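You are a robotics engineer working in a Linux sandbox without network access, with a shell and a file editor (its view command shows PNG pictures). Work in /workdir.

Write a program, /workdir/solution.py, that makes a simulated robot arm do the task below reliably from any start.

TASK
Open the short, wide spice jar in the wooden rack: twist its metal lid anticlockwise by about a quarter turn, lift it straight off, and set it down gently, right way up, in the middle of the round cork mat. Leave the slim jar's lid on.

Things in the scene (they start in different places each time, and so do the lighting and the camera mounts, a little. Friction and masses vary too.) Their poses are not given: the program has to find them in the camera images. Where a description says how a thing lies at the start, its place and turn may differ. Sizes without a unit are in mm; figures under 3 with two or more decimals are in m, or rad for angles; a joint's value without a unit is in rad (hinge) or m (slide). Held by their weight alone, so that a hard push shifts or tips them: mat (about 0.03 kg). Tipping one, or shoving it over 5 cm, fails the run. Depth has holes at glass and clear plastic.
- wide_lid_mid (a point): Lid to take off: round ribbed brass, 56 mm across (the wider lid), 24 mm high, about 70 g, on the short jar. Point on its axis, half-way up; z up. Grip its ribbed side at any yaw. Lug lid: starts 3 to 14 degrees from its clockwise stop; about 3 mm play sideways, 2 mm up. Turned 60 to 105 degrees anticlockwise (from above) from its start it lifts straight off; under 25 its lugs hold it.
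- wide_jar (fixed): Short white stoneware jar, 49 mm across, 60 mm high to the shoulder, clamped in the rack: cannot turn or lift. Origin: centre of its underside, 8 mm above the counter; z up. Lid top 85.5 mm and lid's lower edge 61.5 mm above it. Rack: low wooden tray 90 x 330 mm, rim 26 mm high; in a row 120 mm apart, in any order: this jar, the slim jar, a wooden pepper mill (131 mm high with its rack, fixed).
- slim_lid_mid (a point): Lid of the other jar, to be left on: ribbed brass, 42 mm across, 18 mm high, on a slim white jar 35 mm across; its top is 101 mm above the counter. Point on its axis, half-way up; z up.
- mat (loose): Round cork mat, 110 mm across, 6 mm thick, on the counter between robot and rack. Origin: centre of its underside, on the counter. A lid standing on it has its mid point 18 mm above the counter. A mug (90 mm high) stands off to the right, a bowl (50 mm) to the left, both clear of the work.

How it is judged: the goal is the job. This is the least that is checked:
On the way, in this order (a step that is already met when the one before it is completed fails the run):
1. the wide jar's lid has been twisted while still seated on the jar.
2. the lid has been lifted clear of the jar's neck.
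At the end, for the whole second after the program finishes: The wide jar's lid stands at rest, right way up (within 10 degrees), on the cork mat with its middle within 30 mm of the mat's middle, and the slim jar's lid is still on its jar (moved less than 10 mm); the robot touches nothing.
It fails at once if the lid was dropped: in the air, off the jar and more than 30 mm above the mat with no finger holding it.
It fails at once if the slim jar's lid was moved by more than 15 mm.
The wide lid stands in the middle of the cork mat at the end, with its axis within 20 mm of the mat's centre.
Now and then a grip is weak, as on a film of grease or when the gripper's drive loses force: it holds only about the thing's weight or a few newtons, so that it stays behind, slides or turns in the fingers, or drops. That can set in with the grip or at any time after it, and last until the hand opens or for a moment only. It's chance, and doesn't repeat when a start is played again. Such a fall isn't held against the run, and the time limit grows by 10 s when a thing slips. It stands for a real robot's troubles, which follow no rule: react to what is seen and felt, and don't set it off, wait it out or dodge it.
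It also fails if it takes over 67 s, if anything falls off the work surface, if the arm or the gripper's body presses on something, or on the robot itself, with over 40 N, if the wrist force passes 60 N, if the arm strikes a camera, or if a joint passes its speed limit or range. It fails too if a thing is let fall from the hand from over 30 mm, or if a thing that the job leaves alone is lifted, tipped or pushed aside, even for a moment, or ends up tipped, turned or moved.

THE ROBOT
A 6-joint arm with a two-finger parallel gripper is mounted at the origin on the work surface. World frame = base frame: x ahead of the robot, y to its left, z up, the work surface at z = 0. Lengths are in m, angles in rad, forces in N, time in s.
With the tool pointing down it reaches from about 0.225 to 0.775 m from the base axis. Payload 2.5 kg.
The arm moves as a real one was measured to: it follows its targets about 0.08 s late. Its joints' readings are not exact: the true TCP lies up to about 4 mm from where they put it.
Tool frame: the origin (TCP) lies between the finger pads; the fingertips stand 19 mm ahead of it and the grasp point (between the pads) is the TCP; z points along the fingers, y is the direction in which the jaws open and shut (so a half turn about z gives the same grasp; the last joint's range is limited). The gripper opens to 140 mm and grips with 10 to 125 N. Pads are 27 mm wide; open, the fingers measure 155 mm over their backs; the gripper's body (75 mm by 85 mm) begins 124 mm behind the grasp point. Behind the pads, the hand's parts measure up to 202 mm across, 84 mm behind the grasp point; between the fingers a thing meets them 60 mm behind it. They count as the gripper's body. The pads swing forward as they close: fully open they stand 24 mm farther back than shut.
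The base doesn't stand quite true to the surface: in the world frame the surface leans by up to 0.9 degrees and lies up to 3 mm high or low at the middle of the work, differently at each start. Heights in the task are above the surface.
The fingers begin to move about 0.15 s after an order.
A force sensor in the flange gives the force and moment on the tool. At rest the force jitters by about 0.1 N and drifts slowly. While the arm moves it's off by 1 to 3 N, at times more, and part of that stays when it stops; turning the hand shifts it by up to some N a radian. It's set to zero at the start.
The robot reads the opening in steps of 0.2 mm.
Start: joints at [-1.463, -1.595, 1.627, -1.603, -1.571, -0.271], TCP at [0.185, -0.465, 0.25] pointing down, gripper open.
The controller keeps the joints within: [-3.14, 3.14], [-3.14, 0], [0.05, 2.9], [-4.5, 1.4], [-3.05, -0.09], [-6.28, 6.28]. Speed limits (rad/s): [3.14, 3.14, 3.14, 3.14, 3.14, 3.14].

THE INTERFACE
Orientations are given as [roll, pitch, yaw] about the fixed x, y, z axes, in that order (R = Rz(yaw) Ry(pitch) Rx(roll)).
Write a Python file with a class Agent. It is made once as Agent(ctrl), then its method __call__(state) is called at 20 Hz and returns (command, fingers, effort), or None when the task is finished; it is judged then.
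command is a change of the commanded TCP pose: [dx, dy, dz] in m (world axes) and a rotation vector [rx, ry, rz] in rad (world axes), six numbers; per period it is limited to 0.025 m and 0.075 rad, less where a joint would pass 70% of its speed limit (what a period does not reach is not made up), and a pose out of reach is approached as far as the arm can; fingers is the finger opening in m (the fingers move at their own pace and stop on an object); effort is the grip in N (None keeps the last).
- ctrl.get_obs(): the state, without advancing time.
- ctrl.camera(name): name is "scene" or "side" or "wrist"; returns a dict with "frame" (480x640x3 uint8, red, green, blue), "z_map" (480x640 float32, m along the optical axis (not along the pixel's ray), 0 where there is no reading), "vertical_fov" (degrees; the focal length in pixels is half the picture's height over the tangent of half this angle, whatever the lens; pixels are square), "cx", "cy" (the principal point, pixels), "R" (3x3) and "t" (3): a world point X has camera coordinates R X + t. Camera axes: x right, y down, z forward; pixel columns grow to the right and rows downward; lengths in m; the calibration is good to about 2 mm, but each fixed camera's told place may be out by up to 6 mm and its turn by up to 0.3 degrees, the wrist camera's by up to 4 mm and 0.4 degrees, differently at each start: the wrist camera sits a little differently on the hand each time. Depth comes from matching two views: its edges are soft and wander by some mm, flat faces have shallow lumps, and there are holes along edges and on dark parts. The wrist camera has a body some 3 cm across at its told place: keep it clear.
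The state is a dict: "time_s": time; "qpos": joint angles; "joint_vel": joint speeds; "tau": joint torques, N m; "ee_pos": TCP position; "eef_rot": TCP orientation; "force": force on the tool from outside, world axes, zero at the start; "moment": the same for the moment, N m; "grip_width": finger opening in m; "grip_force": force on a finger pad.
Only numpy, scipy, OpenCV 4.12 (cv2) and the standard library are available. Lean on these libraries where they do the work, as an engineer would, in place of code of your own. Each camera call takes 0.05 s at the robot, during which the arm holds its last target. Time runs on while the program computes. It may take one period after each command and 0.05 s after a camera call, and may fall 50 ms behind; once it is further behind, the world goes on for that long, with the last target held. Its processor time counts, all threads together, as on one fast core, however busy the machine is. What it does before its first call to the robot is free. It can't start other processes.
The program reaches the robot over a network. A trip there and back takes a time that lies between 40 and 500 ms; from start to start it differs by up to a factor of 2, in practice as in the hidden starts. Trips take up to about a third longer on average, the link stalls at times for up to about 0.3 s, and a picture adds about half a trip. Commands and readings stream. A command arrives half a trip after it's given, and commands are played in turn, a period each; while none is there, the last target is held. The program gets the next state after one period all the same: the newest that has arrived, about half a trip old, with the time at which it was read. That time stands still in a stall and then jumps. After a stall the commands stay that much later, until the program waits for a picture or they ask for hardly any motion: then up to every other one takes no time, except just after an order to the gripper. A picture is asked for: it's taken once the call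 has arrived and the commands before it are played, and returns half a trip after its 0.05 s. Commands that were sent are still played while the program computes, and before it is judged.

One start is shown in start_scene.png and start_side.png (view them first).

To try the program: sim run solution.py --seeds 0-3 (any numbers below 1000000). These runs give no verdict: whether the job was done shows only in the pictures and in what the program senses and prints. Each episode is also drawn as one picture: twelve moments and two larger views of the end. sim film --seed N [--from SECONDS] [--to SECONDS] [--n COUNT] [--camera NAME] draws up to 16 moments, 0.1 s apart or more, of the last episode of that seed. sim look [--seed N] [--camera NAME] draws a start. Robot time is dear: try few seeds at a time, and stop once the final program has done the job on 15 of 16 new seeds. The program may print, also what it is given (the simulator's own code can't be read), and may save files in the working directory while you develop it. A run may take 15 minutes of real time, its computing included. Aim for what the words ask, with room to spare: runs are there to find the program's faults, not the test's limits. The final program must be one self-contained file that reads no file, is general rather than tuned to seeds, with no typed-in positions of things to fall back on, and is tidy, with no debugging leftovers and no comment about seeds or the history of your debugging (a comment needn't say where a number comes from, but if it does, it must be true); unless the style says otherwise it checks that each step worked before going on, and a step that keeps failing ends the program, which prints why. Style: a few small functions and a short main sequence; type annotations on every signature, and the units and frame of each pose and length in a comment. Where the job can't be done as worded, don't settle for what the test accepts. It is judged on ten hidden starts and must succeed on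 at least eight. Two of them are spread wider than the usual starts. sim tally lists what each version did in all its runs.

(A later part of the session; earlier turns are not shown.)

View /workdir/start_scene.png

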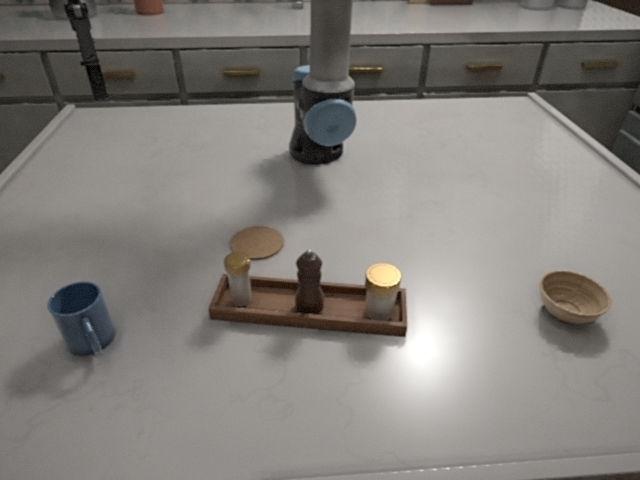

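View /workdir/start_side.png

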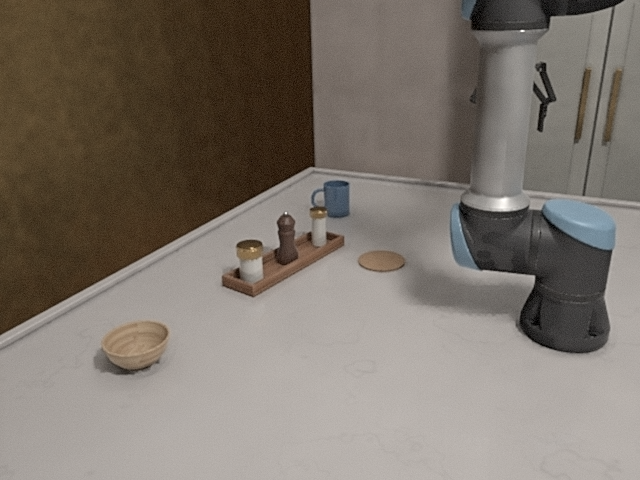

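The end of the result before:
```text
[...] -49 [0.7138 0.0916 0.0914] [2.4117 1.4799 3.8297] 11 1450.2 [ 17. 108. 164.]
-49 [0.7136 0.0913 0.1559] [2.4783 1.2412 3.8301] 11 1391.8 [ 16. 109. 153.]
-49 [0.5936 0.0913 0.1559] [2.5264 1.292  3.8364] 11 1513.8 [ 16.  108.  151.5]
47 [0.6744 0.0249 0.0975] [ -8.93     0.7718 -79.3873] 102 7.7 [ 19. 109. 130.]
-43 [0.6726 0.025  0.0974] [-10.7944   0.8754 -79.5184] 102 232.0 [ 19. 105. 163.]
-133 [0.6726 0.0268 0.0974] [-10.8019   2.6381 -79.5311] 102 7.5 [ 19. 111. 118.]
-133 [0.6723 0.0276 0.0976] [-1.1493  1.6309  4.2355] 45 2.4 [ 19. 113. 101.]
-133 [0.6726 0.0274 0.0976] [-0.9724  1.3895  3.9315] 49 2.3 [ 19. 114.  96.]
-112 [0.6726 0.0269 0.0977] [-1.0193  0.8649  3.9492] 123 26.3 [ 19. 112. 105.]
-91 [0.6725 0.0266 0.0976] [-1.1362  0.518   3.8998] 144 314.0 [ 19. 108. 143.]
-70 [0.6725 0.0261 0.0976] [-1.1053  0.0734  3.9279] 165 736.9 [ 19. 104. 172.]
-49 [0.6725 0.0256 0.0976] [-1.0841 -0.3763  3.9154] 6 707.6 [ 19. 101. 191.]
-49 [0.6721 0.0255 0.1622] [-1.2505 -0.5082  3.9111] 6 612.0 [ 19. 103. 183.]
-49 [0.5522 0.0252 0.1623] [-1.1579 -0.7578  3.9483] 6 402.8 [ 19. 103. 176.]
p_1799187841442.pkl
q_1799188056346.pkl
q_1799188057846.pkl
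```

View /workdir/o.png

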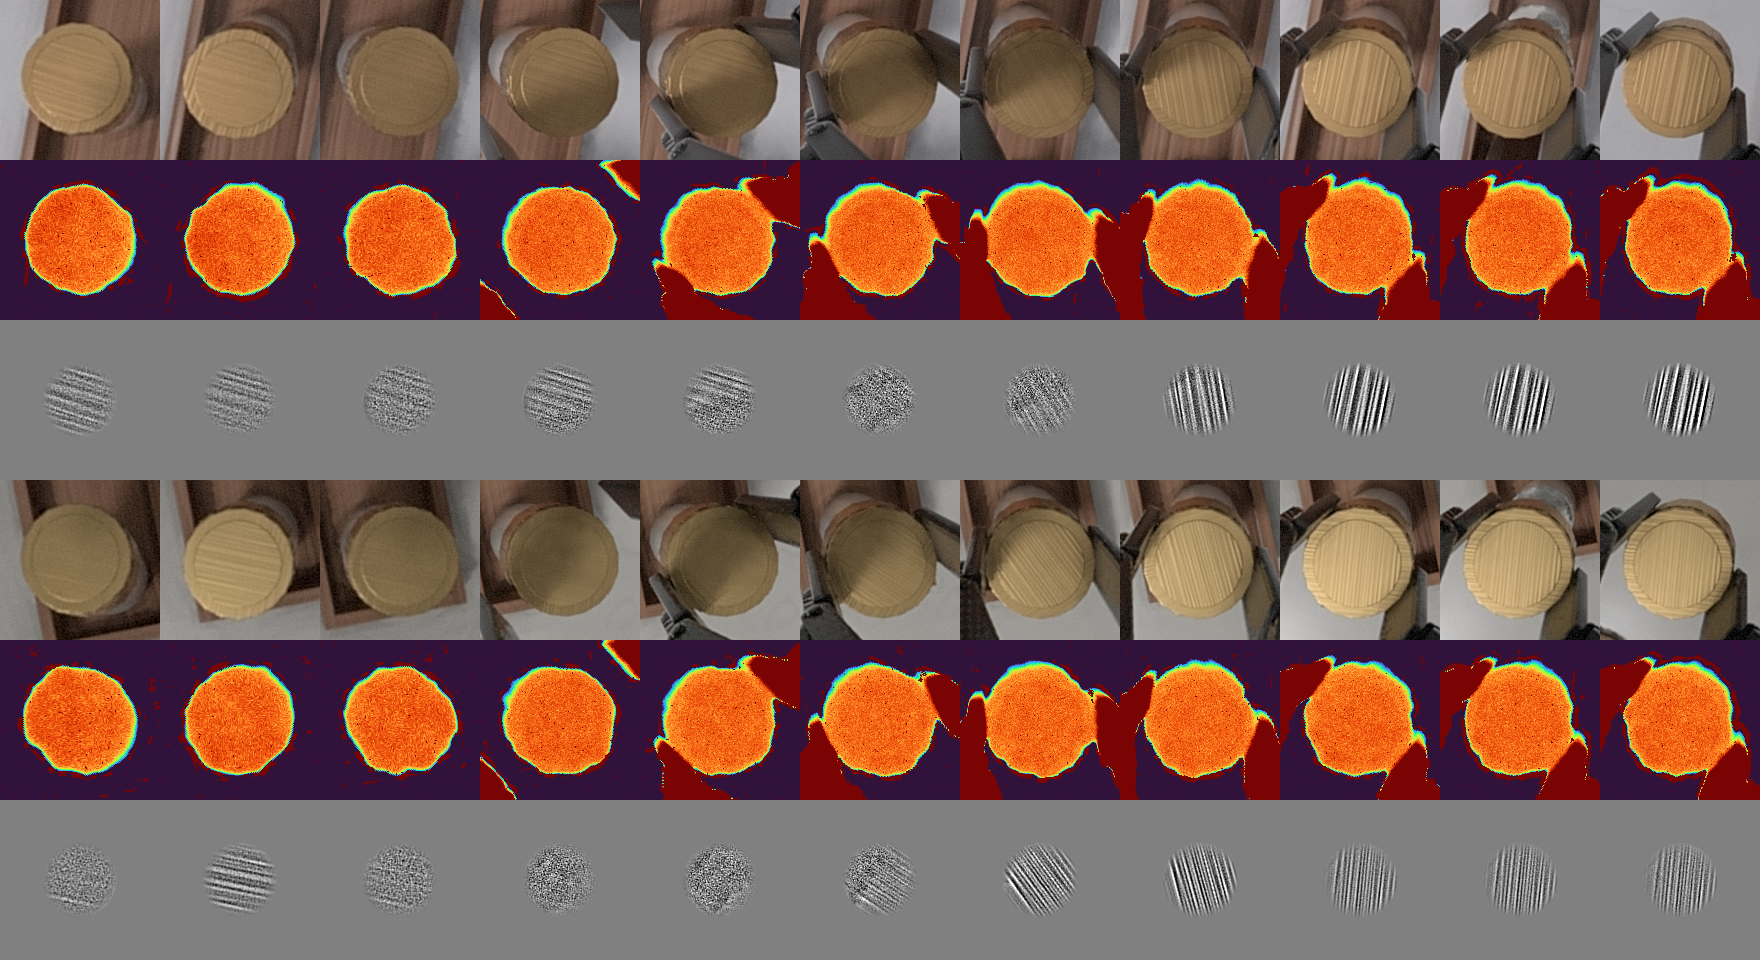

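```bash
cd /workdir; cat > solution.py <<'E'
"""Twist the lid off the wide spice jar and stand it in the middle of the cork mat.

Lengths are in m, angles in rad, forces in N and times in s. Points and directions are in the
world (base) frame unless a comment says otherwise; a "height" is measured from the counter.
The tool always points down, so its pose is a TCP position and a yaw about world z.
"""
from dataclasses import dataclass
from typing import Any, Callable, Generator, Optional

import cv2
import numpy as np
from scipy import ndimage
from scipy.spatial.transform import Rotation

Array = np.ndarray
Steps = Generator[Array, None, Any]  # yields one TCP pose change a period (m, rad, world axes)

# The things (m).
LID_RADIUS = 0.028
LID_HEIGHT = 0.024
JAR_SPACING = 0.120
MAT_RADIUS = 0.055
MAT_HEIGHT = 0.006
TALLEST = 0.135  # height that nothing on the counter exceeds

# The robot.
PERIOD = 0.05  # s
REACH = 0.82  # m from the base axis within which things are looked for
FAST, CARRY, SLOW, GENTLE = 0.40, 0.22, 0.10, 0.025  # m/s, peak TCP speeds
TURN_RATE = 1.3  # rad/s, peak yaw rate
OPEN, SHUT = 0.086, 0.044  # m, finger openings: around the lid, and squeezing it
EFFORT = 25.0  # N

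# The job.
TWIST = np.radians(87)  # rad, anticlockwise from above
TWIST_TOLERANCE = np.radians(12)  # rad
GRIP_DEPTH = 0.003  # m, TCP below the lid's top; the fingertips stay above its lower edge
LOOK_HEIGHT, SEARCH_HEIGHT = 0.175, 0.25  # m, world z of the TCP for wrist pictures
LIFT = 0.055  # m, straight up off the jar
RACK_CLEARANCE = 0.10  # m from the row of jars, beyond which the hand may travel low
HOVER = 0.018  # m, gap between lid and mat before the gentle descent
ATTEMPTS = 5

UP = np.array([0.0, 0.0, 1.0])


class StepFailed(Exception):
    """A step did not have the effect it should have."""


@dataclass
class View:
    """A picture with its geometry."""
    rgb: Array
    projection: Array  # 3x4, world point (m) to homogeneous pixel
    points: Array  # per pixel, m, world; NaN without depth
    height: Array  # per pixel, m above the counter; NaN without depth
    counter: Array  # (a, b, c) of the counter's plane z = a x + b y + c, m, world
    hsv: Array  # colours, balanced so that the counter is grey


@dataclass
class Lid:
    """The wide lid as seen in one picture."""
    top: Array  # centre of its top face, m, world
    tilt: float  # rad from level
    grain: Optional[float]  # direction of its brushing, rad about world z, modulo pi


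@dataclass
class Layout:
    """Where the work is."""
    seat: Array  # centre of the wide lid's top while on its jar, m, world
    mat: Array  # centre of the mat's top, m, world
    front: Array  # level unit vector, world, square to the rack and toward the robot

    @property
    def yaw(self) -> float:
        """Tool yaw (rad, world) at which the jaws open square to the rack."""
        return float(np.arctan2(-self.front[1], -self.front[0]) - np.pi / 2)


# ---------------------------------------------------------------- seeing

def fit_plane(points: Array) -> Array:
    """(a, b, c) of the plane z = a x + b y + c through most of the points (m, world)."""
    design = np.c_[points[:, :2], np.ones(len(points))]
    error = np.abs(points[:, 2] - np.median(points[:, 2]))
    for _ in range(5):
        keep = error <= 2.5 * np.median(error)
        plane = np.linalg.lstsq(design[keep], points[keep, 2], rcond=None)[0]
        error = np.abs(design @ plane - points[:, 2])
    return plane


def above(plane: Array, points: Array) -> Array:
    """How far (m) the points (m, world) lie above the plane."""
    return points[..., 2] - plane[0] * points[..., 0] - plane[1] * points[..., 1] - plane[2]


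def make_view(shot: dict, offset: Array) -> View:
    """Work out a picture's geometry; `offset` (m, world) is the error in the camera's told place."""
    depth = np.where(shot["z_map"] > 0, shot["z_map"], np.nan)
    focal = depth.shape[0] / 2 / np.tan(np.radians(shot["vertical_fov"]) / 2)
    lens = np.array([[focal, 0, shot["cx"]], [0, focal, shot["cy"]], [0, 0, 1]])
    projection = lens @ np.c_[shot["R"], shot["t"] + shot["R"] @ offset]
    rows, columns = np.indices(depth.shape, dtype=np.float32)
    to_world = np.linalg.inv(np.vstack([projection, [0, 0, 0, 1]]))[:3]
    points = cv2.transform(cv2.merge([columns * depth, rows * depth, depth]), to_world)
    sparse = points[::8, ::8]
    low = (np.abs(sparse[..., 2]) < 0.03) & (np.linalg.norm(sparse, axis=2) < REACH)
    if low.sum() < 100:
        raise StepFailed("the counter is not in the picture")
    counter = fit_plane(sparse[low])
    tint = np.median(shot["frame"][::8, ::8][low], axis=0)
    hsv = cv2.cvtColor(cv2.transform(shot["frame"], np.diag(tint.mean() / tint)), cv2.COLOR_RGB2HSV)
    return View(shot["frame"], projection, points, above(counter, points), counter, hsv)


def from_above(view: View, image: Array, plane: Array, centre: Array, cell: float, size: int) -> Array:
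    """Map an image onto a plane: size x size cells (m) about `centre` (m, world), x along a row."""
    x, y = centre[:2] - cell * (size // 2)
    cell_to_xy = np.array([[cell, 0, x], [0, cell, y], [0, 0, 1]])
    xy_to_world = np.array([[1, 0, 0], [0, 1, 0], plane, [0, 0, 1]])
    return cv2.warpPerspective(image.astype(np.float32), view.projection @ xy_to_world @ cell_to_xy,
                               (size, size), flags=cv2.INTER_LINEAR | cv2.WARP_INVERSE_MAP)


def brass_patches(view: View, lowest: float, highest: float) -> list[Array]:
    """Points (m, world) of each brass-coloured patch between two heights (m), largest first."""
    hue, saturation, value = cv2.split(view.hsv)
    brass = (hue >= 14) & (hue <= 35) & (saturation > 55) & (value > 45)
    mask = (brass | (value > 235)) & (view.height > lowest) & (view.height < highest)
    mask &= np.hypot(view.points[..., 0], view.points[..., 1]) < REACH
    count, labels, stats, _ = cv2.connectedComponentsWithStats(cv2.medianBlur(mask.astype(np.uint8), 5))
    patches = [view.points[(labels == i) & mask] for i in range(1, count) if stats[i, cv2.CC_STAT_AREA] > 50]
    return sorted(patches, key=len, reverse=True)


def find_mat(view: View) -> Array:
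    """Centre of the mat's top (m, world): a low cork-coloured disc with bare counter around it."""
    cell = 0.002  # m
    size = int(2 * REACH / cell)
    plane = view.counter + [0, 0, MAT_HEIGHT]
    low = view.height < 0.016
    cork = (view.hsv[..., 0] < 25) & (view.hsv[..., 1] > 45)
    radius = cell * np.hypot(*np.mgrid[-35:36, -35:36])
    disc, ring = radius <= MAT_RADIUS, (radius > MAT_RADIUS) & (radius < MAT_RADIUS + 0.012)
    inside, around = (
        cv2.filter2D(from_above(view, mask, plane, np.zeros(2), cell, size), -1, shape / shape.sum())
        for mask, shape in ((low & cork, disc), (low & ~cork, ring)))
    _, match, _, best = cv2.minMaxLoc(inside * around)
    if match < 0.3:
        raise StepFailed("the mat is not to be seen")
    xy = cell * (np.array(best) - size // 2)
    return np.r_[xy, plane @ np.r_[xy, 1]]


def find_layout(view: View) -> Layout:
    """The rough layout, from a fixed camera's picture."""
    patches = brass_patches(view, 0.068, 0.115)
    if len(patches) < 2:
        raise StepFailed("the two lids are not to be seen")
    wide, slim = (np.median(patch, axis=0) for patch in patches[:2])
    front = np.cross(UP, slim - wide)
    apart = np.linalg.norm(front)
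    if min(abs(apart - JAR_SPACING), abs(apart - 2 * JAR_SPACING)) > 0.025:
        raise StepFailed("the lids seen are not spaced like the jars")
    return Layout(wide, find_mat(view), -np.sign(front @ wide) * front / apart)


def read_grain(view: View, plane: Array, top: Array) -> Optional[float]:
    """Direction (rad about world z) of the brushing around `top` (m, world); None if too faint."""
    cell, size = 0.0005, 256  # m, cells
    patch = from_above(view, cv2.cvtColor(view.rgb, cv2.COLOR_RGB2GRAY), plane, top, cell, size)
    radius = cell * np.hypot(*(np.indices(patch.shape) - size // 2))
    detail = (patch - cv2.GaussianBlur(patch, (0, 0), 3)) * np.clip((0.019 - radius) / 0.006, 0, 1)
    spectrum = np.abs(np.fft.fftshift(np.fft.fft2(detail))) ** 2
    angles = np.radians(np.arange(180))
    rays = size // 2 + np.multiply.outer([np.sin(angles), np.cos(angles)], np.arange(15, 75))
    power = ndimage.map_coordinates(spectrum, rays, order=1).sum(axis=1)
    return float(angles[power.argmax()]) if power.max() > 5 * np.median(power) else None


def find_lid(view: View) -> Lid:
    """The wide lid in a wrist picture: a flat, full brass disc of the right size."""
    for patch in brass_patches(view, 0.014, 0.2):
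        plane = fit_plane(patch)
        face = patch[np.abs(above(plane, patch)) < 0.0025]
        if len(face) < max(300, 0.5 * len(patch)):
            continue
        radii = 2 * np.sqrt(np.linalg.eigvalsh(np.cov(face.T))[1:])
        if np.all((radii > 0.85 * LID_RADIUS) & (radii < 1.12 * LID_RADIUS)):
            top = face.mean(axis=0, dtype=float)
            return Lid(top, float(np.arctan(np.hypot(*plane[:2]))), read_grain(view, plane, top))
    raise StepFailed("the wide lid is not to be seen right way up")


def clearest_yaw(view: View, lid: Lid, preferred: float) -> float:
    """The tool yaw (rad, world) nearest to `preferred` that leaves the open hand most room at the lid."""
    near = view.points[(view.height > 0.012) & (view.height < TALLEST)][::3] - lid.top
    distance = np.hypot(near[:, 0], near[:, 1])
    near = near[(distance > LID_RADIUS + 0.007) & (distance < 0.12) & (near[:, 2] > -LID_HEIGHT)]
    half_span = OPEN / 2 + np.interp(near[:, 2], [0.02, 0.08], [0.015, 0.045])  # m, along the jaws
    yaws = preferred + np.radians(sorted(range(-90, 90, 10), key=abs))
    in_tool = (np.abs(Rotation.from_euler("z", -yaw).apply(near)) for yaw in yaws)
    hits = np.array([np.sum((p[:, 0] < 0.024) & (p[:, 1] < half_span)) for p in in_tool])
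    return float(yaws[np.argmax(hits <= hits.min() + 3)])


# ---------------------------------------------------------------- moving

class Arm:
    """The robot's newest readings, what it has been told, and its basic moves."""

    def __init__(self, ctrl: Any) -> None:
        self.ctrl = ctrl
        self.state = ctrl.get_obs()
        self.position = np.array(self.state["ee_pos"])  # commanded TCP, m, world
        self.yaw = float(self.state["eef_rot"][2])  # commanded, rad, world
        self.fingers = OPEN  # commanded opening, m
        self.camera_error = np.zeros(3)  # m, in world axes turned by the tool's yaw

    def wait(self, seconds: float) -> Steps:
        """Hold still."""
        for _ in range(round(seconds / PERIOD)):
            yield np.zeros(6)

    def wait_for(self, condition: Callable[[], bool], complaint: str) -> Steps:
        """Hold still until the readings, which come late, meet the condition."""
        for hold in self.wait(2.5):
            if condition():
                return
            yield hold
        raise StepFailed(complaint)

    def move(self, position: Array, speed: float, yaw: Optional[float] = None) -> Steps:
        """Go straight to a TCP position (m, world) and yaw (rad, world), peaking at `speed` (m/s)."""
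        change = np.r_[position - self.position, 0, 0, 0 if yaw is None else yaw - self.yaw]
        seconds = np.pi / 2 * max(np.linalg.norm(change[:3]) / speed, abs(change[5]) / TURN_RATE)
        phase = np.linspace(0, np.pi, int(seconds / PERIOD) + 2)
        for share in np.diff(-np.cos(phase) / 2):
            self.position = self.position + share * change[:3]
            self.yaw += share * change[5]
            yield share * change

    def arrive(self) -> Steps:
        """Wait until the readings show the TCP at its commanded position."""
        yield from self.wait_for(lambda: np.linalg.norm(self.state["ee_pos"] - self.position) < 0.0015,
                                 "the arm did not reach its target")
        yield from self.wait(0.1)

    def watch(self, limit: float, *moves: Steps) -> Steps:
        """Play moves, but stop if the vertical force changes by `limit` (N) or a held lid is lost."""
        rest = self.state["force"][2]
        for move in moves:
            for command in move:
                yield command
                if abs(self.state["force"][2] - rest) > limit:
                    raise StepFailed("the hand met resistance")
                if self.fingers == SHUT and not self.holds_lid():
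                    raise StepFailed("the lid slipped out of the fingers")

    def holds_lid(self) -> bool:
        """Whether the fingers stand as far apart as the lid is wide."""
        return abs(self.state["grip_width"] - 2 * LID_RADIUS) < 0.006

    def release(self) -> Steps:
        """Open the fingers and rise clear of everything."""
        self.fingers = OPEN
        yield from self.wait_for(lambda: self.state["grip_width"] > 2 * LID_RADIUS + 0.008,
                                 "the fingers did not open")
        yield from self.move(np.r_[self.position[:2], max(self.position[2], LOOK_HEIGHT)], CARRY)

    def look(self) -> Steps:
        """Come to rest and return the wrist camera's View."""
        yield from self.wait(0.2)
        offset = Rotation.from_euler("z", self.yaw).apply(self.camera_error)
        return make_view(self.ctrl.camera("wrist"), offset)

    def look_from(self, spot: Array, z: float, yaw: float) -> Steps:
        """Return the View with the TCP over `spot` at `z` (m, world) and at `yaw` (rad, world)."""
        yield from self.move(np.r_[spot[:2], z], FAST, yaw)
        return (yield from self.look())


# ---------------------------------------------------------------- the job

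@dataclass
class Twist:
    """How far the lid has been turned on its jar."""
    start_grain: Optional[float]  # rad about world z, before the lid was touched
    done: float = 0.0  # rad, anticlockwise

    def correct(self, lid: Lid) -> None:
        """Replace the estimate by what the lid's brushing shows, if that can be read."""
        if self.start_grain is not None and lid.grain is not None:
            self.done = (lid.grain - self.start_grain + np.pi / 6) % np.pi - np.pi / 6

    @property
    def left(self) -> float:
        """The turn (rad, anticlockwise) still to be made; zero when near enough."""
        return TWIST - self.done if abs(TWIST - self.done) > TWIST_TOLERANCE else 0.0


def survey(ctrl: Any) -> Layout:
    """The rough layout, from whichever fixed camera shows it."""
    for name in ("scene", "side") * 2:
        try:
            return find_layout(make_view(ctrl.camera(name), np.zeros(3)))
        except StepFailed as why:
            print(f"{name} camera: {why}")
    raise StepFailed("neither fixed camera shows the jars and the mat")


def search(arm: Arm, find: Callable[[View], Any], spot: Array, z: float, yaw: float) -> Steps:
    """Return what `find` sees from over `spot` at `z` (m, world) and `yaw` (rad), or from higher up."""
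    other_side = yaw + (np.pi if yaw < 0 else -np.pi)
    for pose in ((z, yaw), (SEARCH_HEIGHT, yaw)):
        try:
            return find((yield from arm.look_from(spot, *pose)))
        except StepFailed as why:
            print(f"Looking again: {why}")
    return find((yield from arm.look_from(spot, SEARCH_HEIGHT, other_side)))


def measure(arm: Arm, layout: Layout) -> Steps:
    """Refine the layout with the wrist camera, and return the untouched lid's Twist.

    The camera's mounting error turns with the hand and the lid does not, so pictures taken at
    several yaws give both.
    """
    mat = yield from search(arm, find_mat, layout.mat, LOOK_HEIGHT, layout.yaw + np.pi / 2)
    mat_turn = Rotation.from_euler("z", arm.yaw)
    lids, equations = [], []
    for yaw in layout.yaw - TWIST / 2 + np.radians([160, 80, 0]):
        lids.append((yield from search(arm, find_lid, layout.seat, LOOK_HEIGHT, yaw)))
        equations.append(np.c_[np.eye(3), Rotation.from_euler("z", arm.yaw).as_matrix()[:, :2]])
    design, seen = np.vstack(equations), np.concatenate([lid.top for lid in lids])
    fit = np.linalg.lstsq(design, seen, rcond=None)[0]
    if np.abs(design @ fit - seen).max() > 0.005:
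        raise StepFailed("the pictures of the lid disagree")
    layout.seat, arm.camera_error = fit[:3], np.r_[fit[3:], 0]
    layout.mat = mat - mat_turn.apply(arm.camera_error)
    return Twist(next((lid.grain for lid in lids if lid.grain is not None), None))


def grip(arm: Arm, top: Array, yaw: float) -> Steps:
    """From above, grip the side of the lid whose top is at `top` (m, world), at `yaw` (rad, world)."""
    yield from arm.move(np.r_[top[:2], arm.position[2]], CARRY, yaw)
    yield from arm.watch(15, arm.move(top - GRIP_DEPTH * UP, SLOW), arm.arrive())
    arm.fingers = SHUT
    yield from arm.wait_for(lambda: arm.holds_lid() and arm.state["grip_force"] > EFFORT / 2,
                            "the fingers got no firm grip on the lid")
    yield from arm.wait(0.15)


def unscrew(arm: Arm, layout: Layout, twist: Twist) -> Steps:
    """Grip the seated lid, turn it free, and feel with a short pull that its lugs have let go."""
    yield from grip(arm, layout.seat, layout.yaw - twist.left / 2)
    if twist.left:
        start = arm.yaw
        try:
            yield from arm.watch(20, arm.move(arm.position, SLOW, start + twist.left))
        finally:
            twist.done += arm.yaw - start
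        twist.correct(find_lid((yield from arm.look())))
        if twist.left:
            raise StepFailed(f"the lid has turned {np.degrees(twist.done):.0f} degrees, not a quarter turn")
    seated = arm.position
    try:
        yield from arm.watch(10, arm.move(seated + 0.005 * UP, GENTLE / 2), arm.arrive())
    except StepFailed:
        twist.done = TWIST / 2  # a lid that still holds can take half the twist without overshooting
        yield from arm.move(seated, GENTLE)
        raise StepFailed("the lid did not come free") from None


def carry(arm: Arm, layout: Layout, on_jar: bool) -> Steps:
    """Lift the held lid straight up, take it out from the rack and hold it just above the mat."""
    way_out = max(0.0, RACK_CLEARANCE - (arm.position - layout.seat) @ layout.front)  # m
    rise = LIFT if on_jar else TALLEST + HOVER if way_out else MAT_HEIGHT + HOVER  # m
    yield from arm.watch(15, arm.move(arm.position + rise * UP, SLOW), arm.arrive())
    yield from arm.watch(15, arm.move(arm.position + way_out * layout.front, CARRY),
                         arm.move(layout.mat + (HOVER + LID_HEIGHT - GRIP_DEPTH) * UP, CARRY))


def set_down(arm: Arm, mat: Array) -> Steps:
    """Lower the held lid until it is seen to rest on `mat`, the centre of the mat's top (m, world)."""
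    for _ in range(4):
        lid = find_lid((yield from arm.look()))
        if not arm.holds_lid():
            raise StepFailed("the lid slipped out of the fingers")
        gap = lid.top[2] - LID_HEIGHT * np.cos(lid.tilt) - LID_RADIUS * np.sin(lid.tilt) - mat[2]  # m
        if gap < 0.001:
            return
        shift = np.r_[mat[:2] - lid.top[:2], -gap - 0.0005]  # m, ends in a light touch
        yield from arm.watch(15, arm.move(arm.position + shift, GENTLE))
    raise StepFailed("the lid does not come down onto the mat")


def stands_on(lid: Lid, mat: Array) -> bool:
    """Whether the lid stands level at `mat`, the centre of the mat's top (m, world)."""
    error = lid.top - LID_HEIGHT * UP - mat
    return np.linalg.norm(error[:2]) < 0.010 and abs(error[2]) < 0.004 and lid.tilt < np.radians(6)


def open_jar(arm: Arm) -> Steps:
    """The main sequence. Every attempt ends with a look at the lid, and the next starts from there."""
    layout = survey(arm.ctrl)
    twist = yield from measure(arm, layout)
    loose = None  # once the lid lies off the jar: its top (m, world) and a yaw (rad) to grip it at
    for _ in range(ATTEMPTS):
        try:
            yield from grip(arm, *loose) if loose else unscrew(arm, layout, twist)
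            yield from carry(arm, layout, on_jar=not loose)
            yield from set_down(arm, layout.mat)
        except StepFailed as why:
            print(f"Recovering: {why}")
        last_held = np.array(arm.state["ee_pos"])
        yield from arm.release()
        lid = yield from search(arm, find_lid, last_held, LOOK_HEIGHT, arm.yaw)
        if stands_on(lid, layout.mat):
            return
        if np.linalg.norm(lid.top - layout.seat) < 0.006:
            loose = None
            twist.correct(lid)
        else:
            view = yield from arm.look_from(lid.top, LOOK_HEIGHT, arm.yaw)
            lid = find_lid(view)
            loose = lid.top, clearest_yaw(view, lid, arm.yaw)
    raise StepFailed(f"the lid is not on the mat after {ATTEMPTS} attempts")


class Agent:
    """Plays the main sequence, one command a period."""

    def __init__(self, ctrl: Any) -> None:
        cv2.setNumThreads(1)
        self.arm = Arm(ctrl)
        self.steps = open_jar(self.arm)

    def __call__(self, state: dict) -> Optional[tuple[Array, float, float]]:
        """Return the TCP pose change (m, rad, world axes), finger opening (m) and grip (N)."""
        self.arm.state = state
        try:
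            return next(self.steps), self.arm.fingers, EFFORT
        except StopIteration:
            print("Done: the lid stands in the middle of the mat.")
        except StepFailed as why:
            print(f"Giving up: {why}.")
        return None
E
cat > wrap.py <<'E'

# ---- dev wrapper
import pickle,time,traceback
np.set_printoptions(precision=4,suppress=True,linewidth=200)
_A=Agent;_fl=find_lid;_fm=find_mat;_ms=measure;_so=stands_on;_fy=find_layout;G={}
def find_lid(v):
    l=_fl(v);s=G['a'].ctrl.get_obs();print(' t%.1f lid'%s['time_s'],l.top,'tilt %.1f'%np.degrees(l.tilt),'grain',None if l.grain is None else round(np.degrees(l.grain)),'rel',((l.top-s['ee_pos'])*1e3).round(1),'Fz %.1f gf %.0f'%(s['force'][2],s['grip_force']));return l
def find_layout(v):
    l=_fy(v);print(' ',l);return l
def measure(a,l):
    r=yield from _ms(a,l);print(' ',l,a.camera_error);G['l']=l;return r
def stands_on(l,m):
    print(' err mm',((l.top-LID_HEIGHT*UP-m)*1e3).round(1));return _so(l,m)
class C:
    def __init__(s,c): s.c=c;s.pics=[]
    def get_obs(s): return s.c.get_obs()
    def camera(s,n):
        c=s.c.camera(n);s.pics.append((n,c,s.c.get_obs()));return c
class Agent(_A):
    def __init__(s,c):
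        s.c=C(c);super().__init__(s.c);s.log=[];G['a']=s.arm
    def __call__(s,st):
        try: r=super().__call__(st)
        except Exception: print(traceback.format_exc());r=None
        s.log.append((st,s.arm.position.copy(),s.arm.yaw,s.arm.fingers))
        if r is None:
            fn='data/r_%06d.pkl'%(abs(s.c.pics[0][1]['t'][0])*1e9%1e6);print(' ',fn);pickle.dump((s.log,s.c.pics),open(fn,'wb'))
        elif 'inject' in globals(): r=inject(s.arm,r)
        return r
E
cat solution.py wrap.py > dev.py
cat > t.py <<'E'
import pickle,glob,time
from solution import *
np.set_printoptions(precision=4,suppress=True,linewidth=200)
for fn in sorted(glob.glob('data/q_*')):
  log,pics=pickle.load(open(fn,'rb'))
  for i,(n,c,s) in enumerate(pics):
    t=time.process_time();v=make_view(c,np.zeros(3))
    try:
      if i<2: print(n,find_layout(v))
      elif i==2: print(find_mat(v))
      elif n=='wrist': l=find_lid(v);print(l,clearest_yaw(v,l,0))
      else: continue
    except StepFailed as e: print(n,e)
    print('   %.3f'%(time.process_time()-t),end='')
E
python3 t.py
```

```text
scene Layout(seat=array([0.7223, 0.0899, 0.0825], dtype=float32), mat=array([ 0.518 , -0.106 , -0.0006]), front=array([-0.9868, -0.1618,  0.    ]))
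   0.183side Layout(seat=array([0.6935, 0.1071, 0.0811], dtype=float32), mat=array([ 0.508 , -0.092 ,  0.0061]), front=array([-0.9642, -0.2653,  0.    ]))
   0.160[ 0.512  -0.104   0.0051]
   0.150Lid(top=array([0.7101, 0.0918, 0.0913]), tilt=0.028925944665074733, grain=1.8675022996339325) 0.0
   0.048Lid(top=array([0.713 , 0.0911, 0.0913]), tilt=0.025943116097322323, grain=1.8675022996339325) 0.0
   0.042Lid(top=array([0.7122, 0.0882, 0.0912]), tilt=0.011639864147099298, grain=1.8675022996339325) 0.0
   0.074Lid(top=array([0.7121, 0.0882, 0.0913]), tilt=0.01042526744996493, grain=1.8675022996339325) -0.17453292519943295
   0.078Lid(top=array([0.7128, 0.0876, 0.0913]), tilt=0.011071334287878295, grain=1.8849555921538759) -0.3490658503988659
   0.062Lid(top=array([0.7132, 0.0889, 0.0914]), tilt=0.0104339322096023, grain=2.234021442552742) 0.0
   0.064Lid(top=array([0.7141, 0.0896, 0.0914]), tilt=0.00716933807492095, grain=2.6179938779914944) 0.0
   0.048Lid(top=array([0.7142, 0.0906, 0.0914]), tilt=0.006168984200593655, grain=2.9670597283903604) 0.17453292519943295
   0.049Lid(top=array([0.7137, 0.0916, 0.0915]), tilt=0.005111778621807949, grain=0.19198621771937624) 0.5235987755982988
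   0.046Lid(top=array([0.7135, 0.0912, 0.1559]), tilt=0.009886612701634316, grain=0.19198621771937624) 0.0
   0.041Lid(top=array([0.5935, 0.0914, 0.1559]), tilt=0.009448371265307653, grain=0.19198621771937624) 0.0
   0.047scene Layout(seat=array([0.6871, 0.024 , 0.102 ], dtype=float32), mat=array([0.448 , 0.192 , 0.0192]), front=array([-0.9715,  0.2369, -0.    ]))
   0.160side Layout(seat=array([0.668 , 0.0401, 0.0825], dtype=float32), mat=array([0.442, 0.202, 0.005]), front=array([-0.9829,  0.1842, -0.    ]))
   0.139[0.44   0.192  0.0101]
   0.135Lid(top=array([0.6746, 0.0248, 0.0976]), tilt=0.014839629262541293, grain=1.7802358370342162) 0.0
   0.050Lid(top=array([0.6726, 0.0249, 0.0975]), tilt=0.0131428217854221, grain=1.7802358370342162) 0.0
   0.047Lid(top=array([0.6726, 0.0267, 0.0974]), tilt=0.006262064633820236, grain=1.7802358370342162) 0.0
   0.045Lid(top=array([0.6723, 0.0276, 0.0977]), tilt=0.005605717061314685, grain=None) -0.17453292519943295
   0.056Lid(top=array([0.6727, 0.0273, 0.0977]), tilt=0.0053269077732032676, grain=None) -0.3490658503988659
   0.057Lid(top=array([0.6726, 0.0269, 0.0977]), tilt=0.0060494711633054905, grain=2.1467549799530254) 0.0
   0.055Lid(top=array([0.6724, 0.0266, 0.0976]), tilt=0.007807266275545291, grain=2.5132741228718345) 0.0
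   0.053Lid(top=array([0.6725, 0.0261, 0.0976]), tilt=0.008318421721923616, grain=2.8797932657906435) 0.17453292519943295
   0.069Lid(top=array([0.6725, 0.0255, 0.0976]), tilt=0.010965872507870603, grain=0.10471975511965978) 0.6981317007977318
   0.049Lid(top=array([0.6721, 0.0255, 0.1622]), tilt=0.006318535384484464, grain=0.10471975511965978) 0.0
   0.046Lid(top=array([0.5522, 0.0253, 0.1623]), tilt=0.00854850015302055, grain=0.08726646259971647) 0.0
   0.042
```

```bash
cd /workdir; cat solution.py wrap.py > dev.py; sim run dev.py --seeds 2-5
```

```text
seed 2: ran (23.77 s, 0.14 s of it while the program computed)
  peaks (forces smoothed over 0.04 s; joint_speed as a share of its limit): {'wrist_N': 12.81, 'joint_speed': 0.41}
  printed:
      Layout(seat=array([0.6499, 0.1223, 0.0897], dtype=float32), mat=array([0.446 , 0.036 , 0.0015]), front=array([-0.9835,  0.181 , -0.    ]))
     t4.6 lid [0.6376 0.1192 0.0945] tilt 0.2 grain 68 rel [-12.3  -3.1 -80.5] Fz 0.8 gf 0
     t6.9 lid [0.6362 0.1202 0.0945] tilt 0.4 grain 68 rel [-13.7  -2.1 -80.5] Fz -0.3 gf 0
     t9.1 lid [0.6363 0.1224 0.0945] tilt 0.6 grain 68 rel [-13.6   0.1 -80.5] Fz 0.2 gf 0
      Layout(seat=array([0.6374, 0.1209, 0.0945]), mat=array([0.4424, 0.0296, 0.0048]), front=array([-0.9835,  0.181 , -0.    ])) [-0.0001 -0.0016  0.    ]
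     t14.0 lid [0.6381 0.1215 0.0944] tilt 0.4 grain 155 rel [0.5 0.6 2.6] Fz 1.8 gf 25
     t18.6 lid [0.4427 0.0306 0.0465] tilt 0.4 grain 155 rel [0.4 1.  2.7] Fz -0.7 gf 25
     t20.3 lid [0.4425 0.0297 0.029 ] tilt 0.5 grain 155 rel [0.3 1.1 2.8] Fz 11.1 gf 26
     t22.4 lid [0.4415 0.0273 0.029 ] tilt 0.6 grain 154 rel [  -0.5   -1.4 -146. ] Fz -0.1 gf 0
     err mm [-0.8 -2.3  0.1]
    Done: the lid stands in the middle of the mat.
      data/r_765903.pkl
seed 3: ran (24.86 s, 0.09 s of it while the program computed)
  peaks (forces smoothed over 0.04 s; joint_speed as a share of its limit): {'wrist_N': 8.63, 'joint_speed': 0.41}
  printed:
      Layout(seat=array([ 0.705 , -0.1341,  0.0884], dtype=float32), mat=array([ 0.514,  0.024, -0.001]), front=array([-0.9989, -0.0466,  0.    ]))
     t4.9 lid [ 0.6948 -0.1363  0.0957] tilt 0.4 grain 82 rel [-10.2  -2.2 -79.3] Fz -0.6 gf 0
     t7.2 lid [ 0.6942 -0.1389  0.0957] tilt 0.3 grain 82 rel [-10.8  -4.9 -79.3] Fz -0.7 gf 0
     t9.4 lid [ 0.691  -0.1387  0.0956] tilt 0.8 grain 82 rel [-14.   -4.6 -79.4] Fz -0.4 gf 0
      Layout(seat=array([ 0.6927, -0.1371,  0.0956]), mat=array([0.5097, 0.0221, 0.0052]), front=array([-0.9989, -0.0466,  0.    ])) [ 0.0023 -0.0002  0.    ]
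     t14.3 lid [ 0.6924 -0.1371  0.0957] tilt 0.9 grain 168 rel [-0.4  0.1  2.7] Fz 2.4 gf 26
     t19.5 lid [0.5086 0.0222 0.0469] tilt 1.1 grain 169 rel [-1.1  0.1  2.8] Fz -1.1 gf 25
     t21.2 lid [0.5099 0.022  0.0297] tilt 0.8 grain 169 rel [-1.2  0.1  2.8] Fz 7.5 gf 26
     t23.4 lid [0.5106 0.0211 0.0294] tilt 0.7 grain 169 rel [  -0.3   -0.8 -145.6] Fz -0.7 gf 0
     err mm [ 0.8 -0.9  0.2]
    Done: the lid stands in the middle of the mat.
      data/r_766592.pkl
seed 4: ran (23.66 s, 0.15 s of it while the program computed)
  peaks (forces smoothed over 0.04 s; joint_speed as a share of its limit): {'wrist_N': 29.79, 'joint_speed': 0.41}
  printed:
      Layout(seat=array([0.7042, 0.0646, 0.0984], dtype=float32), mat=array([0.482 , 0.064 , 0.0151]), front=array([-0.9797,  0.2006, -0.    ]))
     t4.7 lid [0.6953 0.0652 0.0907] tilt 0.9 grain 79 rel [ -9.    0.6 -84.1] Fz 0.1 gf 0
     t7.0 lid [0.6932 0.0618 0.0908] tilt 0.7 grain 79 rel [-11.   -2.8 -84.2] Fz 0.2 gf 0
     t9.2 lid [0.6905 0.0639 0.0908] tilt 0.7 grain 79 rel [-13.7  -0.8 -84.2] Fz 0.5 gf 0
      Layout(seat=array([0.6927, 0.0648, 0.0908]), mat=array([0.4756, 0.063 , 0.0039]), front=array([-0.9797,  0.2006, -0.    ])) [ 0.0026 -0.0005  0.    ]
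     t14.0 lid [0.6933 0.0651 0.0912] tilt 0.6 grain 166 rel [0.4 0.2 3.1] Fz 3.4 gf 26
     t18.5 lid [0.4755 0.0635 0.046 ] tilt 0.6 grain None rel [0.  0.5 3.2] Fz -0.9 gf 25
     t20.2 lid [0.4762 0.0631 0.029 ] tilt 0.4 grain None rel [0.  0.6 3.3] Fz 28.0 gf 28
     t22.3 lid [0.476  0.0626 0.0282] tilt 0.7 grain None rel [   0.1    0.1 -146.8] Fz -0.4 gf 0
     err mm [ 0.5 -0.5  0.3]
    Done: the lid stands in the middle of the mat.
      data/r_661817.pkl
seed 5: ran (26.07 s, 0.17 s of it while the program computed)
  peaks (forces smoothed over 0.04 s; joint_speed as a share of its limit): {'wrist_N': 21.37, 'joint_speed': 0.41}
  printed:
      Layout(seat=array([0.6525, 0.242 , 0.0952], dtype=float32), mat=array([ 0.44  , -0.062 ,  0.0085]), front=array([-0.9939,  0.1099, -0.    ]))
     t5.2 lid [0.6449 0.249  0.0939] tilt 0.8 grain 74 rel [ -7.6   6.9 -81.1] Fz 0.4 gf 0
     t7.5 lid [0.6401 0.2431 0.0939] tilt 0.8 grain 74 rel [-12.4   1.1 -81.1] Fz -0.3 gf 0
     t9.8 lid [0.634  0.2468 0.0939] tilt 0.6 grain 73 rel [-18.5   4.7 -81.1] Fz 0.2 gf 0
      Layout(seat=array([0.6392, 0.2488, 0.0939]), mat=array([ 0.4289, -0.0595,  0.0012]), front=array([-0.9939,  0.1099, -0.    ])) [ 0.0053 -0.0019  0.    ]
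     t14.7 lid [0.64   0.2492 0.0942] tilt 0.6 grain 161 rel [0.7 0.4 3.1] Fz 1.9 gf 25
     t20.7 lid [ 0.4293 -0.059   0.0433] tilt 0.5 grain 161 rel [0.5 0.5 3.2] Fz -0.6 gf 25
     t22.5 lid [ 0.4295 -0.0598  0.0261] tilt 0.7 grain 161 rel [0.4 0.5 3.3] Fz 20.4 gf 27
     t24.7 lid [ 0.4283 -0.0607  0.0255] tilt 0.8 grain 162 rel [  -0.4   -0.5 -149.5] Fz -0.6 gf 0
     err mm [-0.6 -1.2  0.3]
    Done: the lid stands in the middle of the mat.
      data/r_403486.pkl
seed 2 drawn, picture: /workdir/pics/film_7_2.png
seed 3 drawn, picture: /workdir/pics/film_7_3.png
seed 4 drawn, picture: /workdir/pics/film_7_4.png
seed 5 drawn, picture: /workdir/pics/film_7_5.png
4 run
```

```bash
cd /workdir; cat > t2.py <<'E'
import pickle,glob
from solution import *
np.set_printoptions(precision=4,suppress=True,linewidth=200)
for k in (765903,766592,661817,403486):
  log,pics=pickle.load(open(f'data/r_{k}.pkl','rb'))
  for n,c,s in pics[-4:]:
    v=make_view(c,np.zeros(3));l=find_lid(v);print('%.2f'%(above(v.counter,l.top)*1e3),end='  ')
  print()
for st,p,y,w in log[-230::3]: print('%.2f'%st['time_s'],p,np.round((st['ee_pos']-p)*1e3,1),w,'%.4f'%st['grip_width'],round(st['grip_force'],1),st['force'].round(1))
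E
python3 t2.py
```

View /workdir/pics/film_7_4.png

```text
93.69  47.66  30.21  30.20  
93.93  47.50  30.32  30.23  
94.35  47.46  30.51  30.34  
94.09  47.54  30.27  30.34  
11.69 [0.6392 0.2488 0.0909] [-0. -0. -0.] 0.044 0.0860 0.0 [ 3.7 -1.3  1. ]
11.84 [0.6392 0.2488 0.0909] [-0.  0. -0.] 0.044 0.0860 0.0 [ 4.1 -1.1  0.4]
11.97 [0.6392 0.2488 0.0909] [ 0. -0.  0.] 0.044 0.0860 0.0 [ 3.8 -1.4  0.4]
12.12 [0.6392 0.2488 0.0909] [ 0. -0.  0.] 0.044 0.0637 0.0 [ 3.9 -1.3  0.2]
12.29 [0.6392 0.2488 0.0909] [0.2 0.  0.3] 0.044 0.0552 25.2 [ 3.8 -1.2  2.4]
12.38 [0.6392 0.2488 0.0909] [0.2 0.  0.3] 0.044 0.0552 25.2 [ 4.  -1.3  2.6]
12.60 [0.6392 0.2488 0.0909] [0.2 0.  0.3] 0.044 0.0552 25.2 [ 4.2 -1.1  2.1]
12.75 [0.6392 0.2488 0.0909] [0.2 0.1 0.3] 0.044 0.0552 25.2 [ 4.  -0.7  2. ]
12.87 [0.6392 0.2488 0.0909] [0.2 0.1 0.3] 0.044 0.0552 25.2 [ 4.4 -0.7  2.3]
13.04 [0.6392 0.2488 0.0909] [0.2 0.1 0.3] 0.044 0.0552 25.2 [ 3.4 -0.9  1.9]
13.19 [0.6392 0.2488 0.0909] [0.1 0.1 0.3] 0.044 0.0552 25.2 [ 3.3 -0.   1.3]
13.35 [0.6392 0.2488 0.0909] [0.1 0.1 0.2] 0.044 0.0552 25.2 [2.5 0.3 2. ]
13.49 [0.6392 0.2488 0.0909] [0.1 0.1 0.2] 0.044 0.0552 25.2 [ 2.4 -0.2  2.4]
13.62 [0.6392 0.2488 0.0909] [0.1 0.1 0.2] 0.044 0.0552 25.2 [1.6 0.4 1.8]
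13.79 [0.6392 0.2488 0.0909] [0.1 0.1 0.2] 0.044 0.0552 25.2 [1.1 0.1 1.7]
13.93 [0.6392 0.2488 0.0909] [0.1 0.1 0.2] 0.044 0.0552 25.2 [ 1.3 -0.   2.6]
14.10 [0.6392 0.2488 0.0909] [0.1 0.1 0.2] 0.044 0.0552 25.2 [-0.9  1.   1.9]
14.22 [0.6392 0.2488 0.0909] [0.1 0.1 0.2] 0.044 0.0552 25.2 [-0.1  0.5  2.2]
14.40 [0.6392 0.2488 0.091 ] [0.1 0.1 0.1] 0.044 0.0552 25.2 [-0.3 -0.5  2.1]
14.82 [0.6392 0.2488 0.092 ] [ 0.1  0.1 -0.9] 0.044 0.0552 25.2 [-0.9 -0.2  1.5]
15.04 [0.6392 0.2488 0.0937] [ 0.1  0.1 -2.6] 0.044 0.0552 25.1 [-0.6 -0.3  0.8]
15.18 [0.6392 0.2488 0.0953] [-0.1 -0.  -3.7] 0.044 0.0552 25.0 [-1.1 -0.4 -0.7]
15.26 [0.6392 0.2488 0.0959] [-0.1 -0.  -3.6] 0.044 0.0552 25.0 [-1.3 -0.5 -0.7]
15.46 [0.6392 0.2488 0.0959] [-0.  -0.  -1.3] 0.044 0.0552 25.0 [-0.6 -0.6 -0.7]
15.64 [0.6392 0.2488 0.0976] [-0.  -0.  -2.1] 0.044 0.0552 25.0 [-0.6 -0.8 -0.8]
15.78 [0.6392 0.2488 0.1057] [-0.  -0.  -9.9] 0.044 0.0552 25.0 [-0.6 -0.8 -0.9]
15.92 [0.6392 0.2488 0.1186] [ -0.1  -0.  -22.4] 0.044 0.0552 25.0 [-1.2 -0.8 -1.3]
16.02 [0.6392 0.2488 0.1328] [ -0.1  -0.  -34.3] 0.044 0.0552 25.0 [-0.7 -1.  -1.5]
16.24 [0.6392 0.2488 0.1445] [ -0.1  -0.  -31.6] 0.044 0.0552 25.0 [ 0.3 -1.3 -2.1]
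16.38 [0.6392 0.2488 0.1505] [ -0.   -0.  -25.1] 0.044 0.0552 25.0 [-0.4 -0.6 -1.1]
16.52 [0.6392 0.2488 0.1509] [  0.    0.  -12.2] 0.044 0.0552 25.0 [-0.4 -0.9 -0.3]
16.69 [0.6392 0.2488 0.1509] [ 0.1  0.  -2.3] 0.044 0.0552 25.0 [-0.6 -0.3 -0.3]
16.82 [0.6381 0.2489 0.1509] [ 1.1 -0.1 -0.1] 0.044 0.0552 25.0 [-1.  -1.2 -0. ]
16.98 [0.6227 0.2506 0.1509] [16.4 -1.8 -0.1] 0.044 0.0552 25.0 [-0.7 -1.1 -0.1]
17.13 [0.5947 0.2537 0.1509] [44.4 -4.9 -0.1] 0.044 0.0552 25.0 [-0.6 -1.2  0. ]
17.29 [0.5646 0.257  0.1509] [65.8 -7.4 -0.3] 0.044 0.0552 25.0 [ 0.8 -1.   0.3]
17.42 [0.5441 0.2593 0.1509] [67.5 -7.5 -0.2] 0.044 0.0552 25.0 [-0.3 -0.7  0.2]
17.54 [0.5397 0.2595 0.1508] [47.  -4.9  0. ] 0.044 0.0552 25.0 [-0.6 -0.9 -0.2]
17.74 [0.5381 0.2549 0.1492] [13.1  3.6  1.7] 0.044 0.0552 25.1 [-0.6 -0.8 -2.1]
17.88 [0.5347 0.2452 0.1459] [ 5.8 14.6  5.2] 0.044 0.0552 25.0 [-0.7 -1.  -1. ]
18.01 [0.5296 0.2304 0.1407] [ 9.6 27.8  9.7] 0.044 0.0552 25.0 [ 0.3 -0.4 -0.6]
18.18 [0.5229 0.2113 0.1341] [13.5 38.9 13.4] 0.044 0.0552 25.0 [-0.4  0.   0.2]
18.33 [0.515  0.1883 0.1261] [17.1 49.4 17.1] 0.044 0.0552 25.0 [-0.9  0.5 -0.2]
18.48 [0.506  0.1623 0.1171] [20.2 58.2 20.1] 0.044 0.0552 25.0 [ 1.  -2.2 -0.2]
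18.64 [0.4962 0.1343 0.1074] [22.2 63.7 22.1] 0.044 0.0552 25.0 [-0.9 -0.1 -0.7]
18.77 [0.4861 0.105  0.0973] [24.7 71.  24.6] 0.044 0.0552 25.0 [ 0.6 -0.7 -0.3]
18.92 [0.4758 0.0756 0.0871] [26.1 74.9 26. ] 0.044 0.0552 25.0 [-1.2  0.1 -0.4]
19.08 [0.4659 0.0471 0.0772] [24.9 71.6 24.8] 0.044 0.0552 25.0 [-0.4 -0.7 -0.9]
19.24 [0.4566 0.0203 0.0679] [23.4 67.3 23.3] 0.044 0.0552 25.0 [ 0.4 -0.2 -0.4]
19.39 [ 0.4483 -0.0037  0.0596] [21.7 62.4 21.6] 0.044 0.0552 25.0 [-0.3 -1.2 -0.4]
19.52 [ 0.4411 -0.0243  0.0525] [20.3 58.3 20.2] 0.044 0.0552 25.0 [-0.2 -1.6 -1.9]
19.68 [ 0.4355 -0.0405  0.0468] [17. 49. 17.] 0.044 0.0552 25.0 [-0.4  0.5 -1.2]
19.78 [ 0.4315 -0.052   0.0428] [15.3 44.  15.2] 0.044 0.0552 25.0 [ 0.5 -0.3 -1. ]
19.95 [ 0.4293 -0.0583  0.0406] [ 9.9 28.7  9.9] 0.044 0.0552 25.0 [ 0.1 -1.3 -1.2]
20.13 [ 0.4289 -0.0595  0.0402] [ 4.3 12.4  4.3] 0.044 0.0552 25.0 [-0.2 -0.8 -0.3]
20.28 [ 0.4289 -0.0595  0.0402] [1.2 3.7 1.2] 0.044 0.0552 25.0 [-0.9 -1.3 -1.2]
20.82 [ 0.4289 -0.0595  0.0395] [-0.   0.   0.7] 0.044 0.0552 25.0 [-0.4 -0.6 -0.6]
20.98 [ 0.4288 -0.0596  0.0375] [0.  0.1 2.6] 0.044 0.0552 25.0 [-0.1 -0.7 -0.6]
21.15 [ 0.4288 -0.0597  0.0346] [0.1 0.1 5. ] 0.044 0.0552 25.0 [ 0.1 -1.3 -0. ]
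21.30 [ 0.4287 -0.0598  0.031 ] [0.1 0.2 6.6] 0.044 0.0552 25.0 [ 0.4 -0.8  0. ]
21.42 [ 0.4286 -0.0599  0.0275] [0.1 0.2 8.2] 0.044 0.0552 25.0 [-0.2 -0.4 -0.1]
21.60 [ 0.4285 -0.0599  0.0245] [0.1 0.2 7.5] 0.044 0.0552 25.0 [-0.6 -0.9  0.4]
21.73 [ 0.4285 -0.06    0.0226] [0.1 0.2 6.4] 0.044 0.0552 25.0 [-0.5 -0.6 -0.4]
21.90 [ 0.4285 -0.06    0.0219] [0.  0.1 3.5] 0.044 0.0552 25.0 [-0.3 -0.2 -0.4]
22.05 [ 0.4285 -0.06    0.0219] [0.  0.  1.2] 0.044 0.0552 25.6 [-1.1 -0.2  7. ]
22.57 [ 0.4285 -0.06    0.0219] [ 0.6 -0.4  0.9] 0.086 0.0552 26.5 [-4.9  1.7 20.5]
22.66 [ 0.4285 -0.06    0.0219] [ 0.6 -0.4  0.9] 0.086 0.0552 26.5 [-4.9  1.6 20.5]
22.86 [ 0.4285 -0.06    0.0219] [ 0.6 -0.4  0.9] 0.086 0.0552 26.5 [-4.6  2.  20.5]
23.00 [ 0.4285 -0.06    0.0288] [ 0.  -0.  -6.9] 0.086 0.0853 0.0 [-0.5 -0.8  0.2]
23.13 [ 0.4285 -0.06    0.0483] [ -0.   -0.  -26.4] 0.086 0.0860 0.0 [-0.5 -0.7  0.3]
23.31 [ 0.4285 -0.06    0.0769] [ -0.2   0.1 -52. ] 0.086 0.0860 0.0 [-1.9 -0.3 -1.3]
23.46 [ 0.4285 -0.06    0.1093] [ -0.2   0.1 -70.2] 0.086 0.0860 0.0 [-0.6 -0.2 -0.8]
23.58 [ 0.4285 -0.06    0.1398] [ -0.1   0.  -80.2] 0.086 0.0860 0.0 [-2.5 -1.5 -0.7]
23.76 [ 0.4285 -0.06    0.1628] [  0.1  -0.  -67. ] 0.086 0.0860 0.0 [-0.7 -1.1 -1.1]
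23.88 [ 0.4285 -0.06    0.1742] [  0.2  -0.1 -53.3] 0.086 0.0860 0.0 [-0.7  0.3 -0.4]
24.06 [ 0.4287 -0.0602  0.175 ] [ -0.1   0.1 -20.7] 0.086 0.0860 0.0 [-0.5 -0.6  0.5]
24.19 [ 0.4287 -0.0602  0.175 ] [-0.1  0.1 -5.4] 0.086 0.0860 0.0 [-0.4 -1.   1.2]
```

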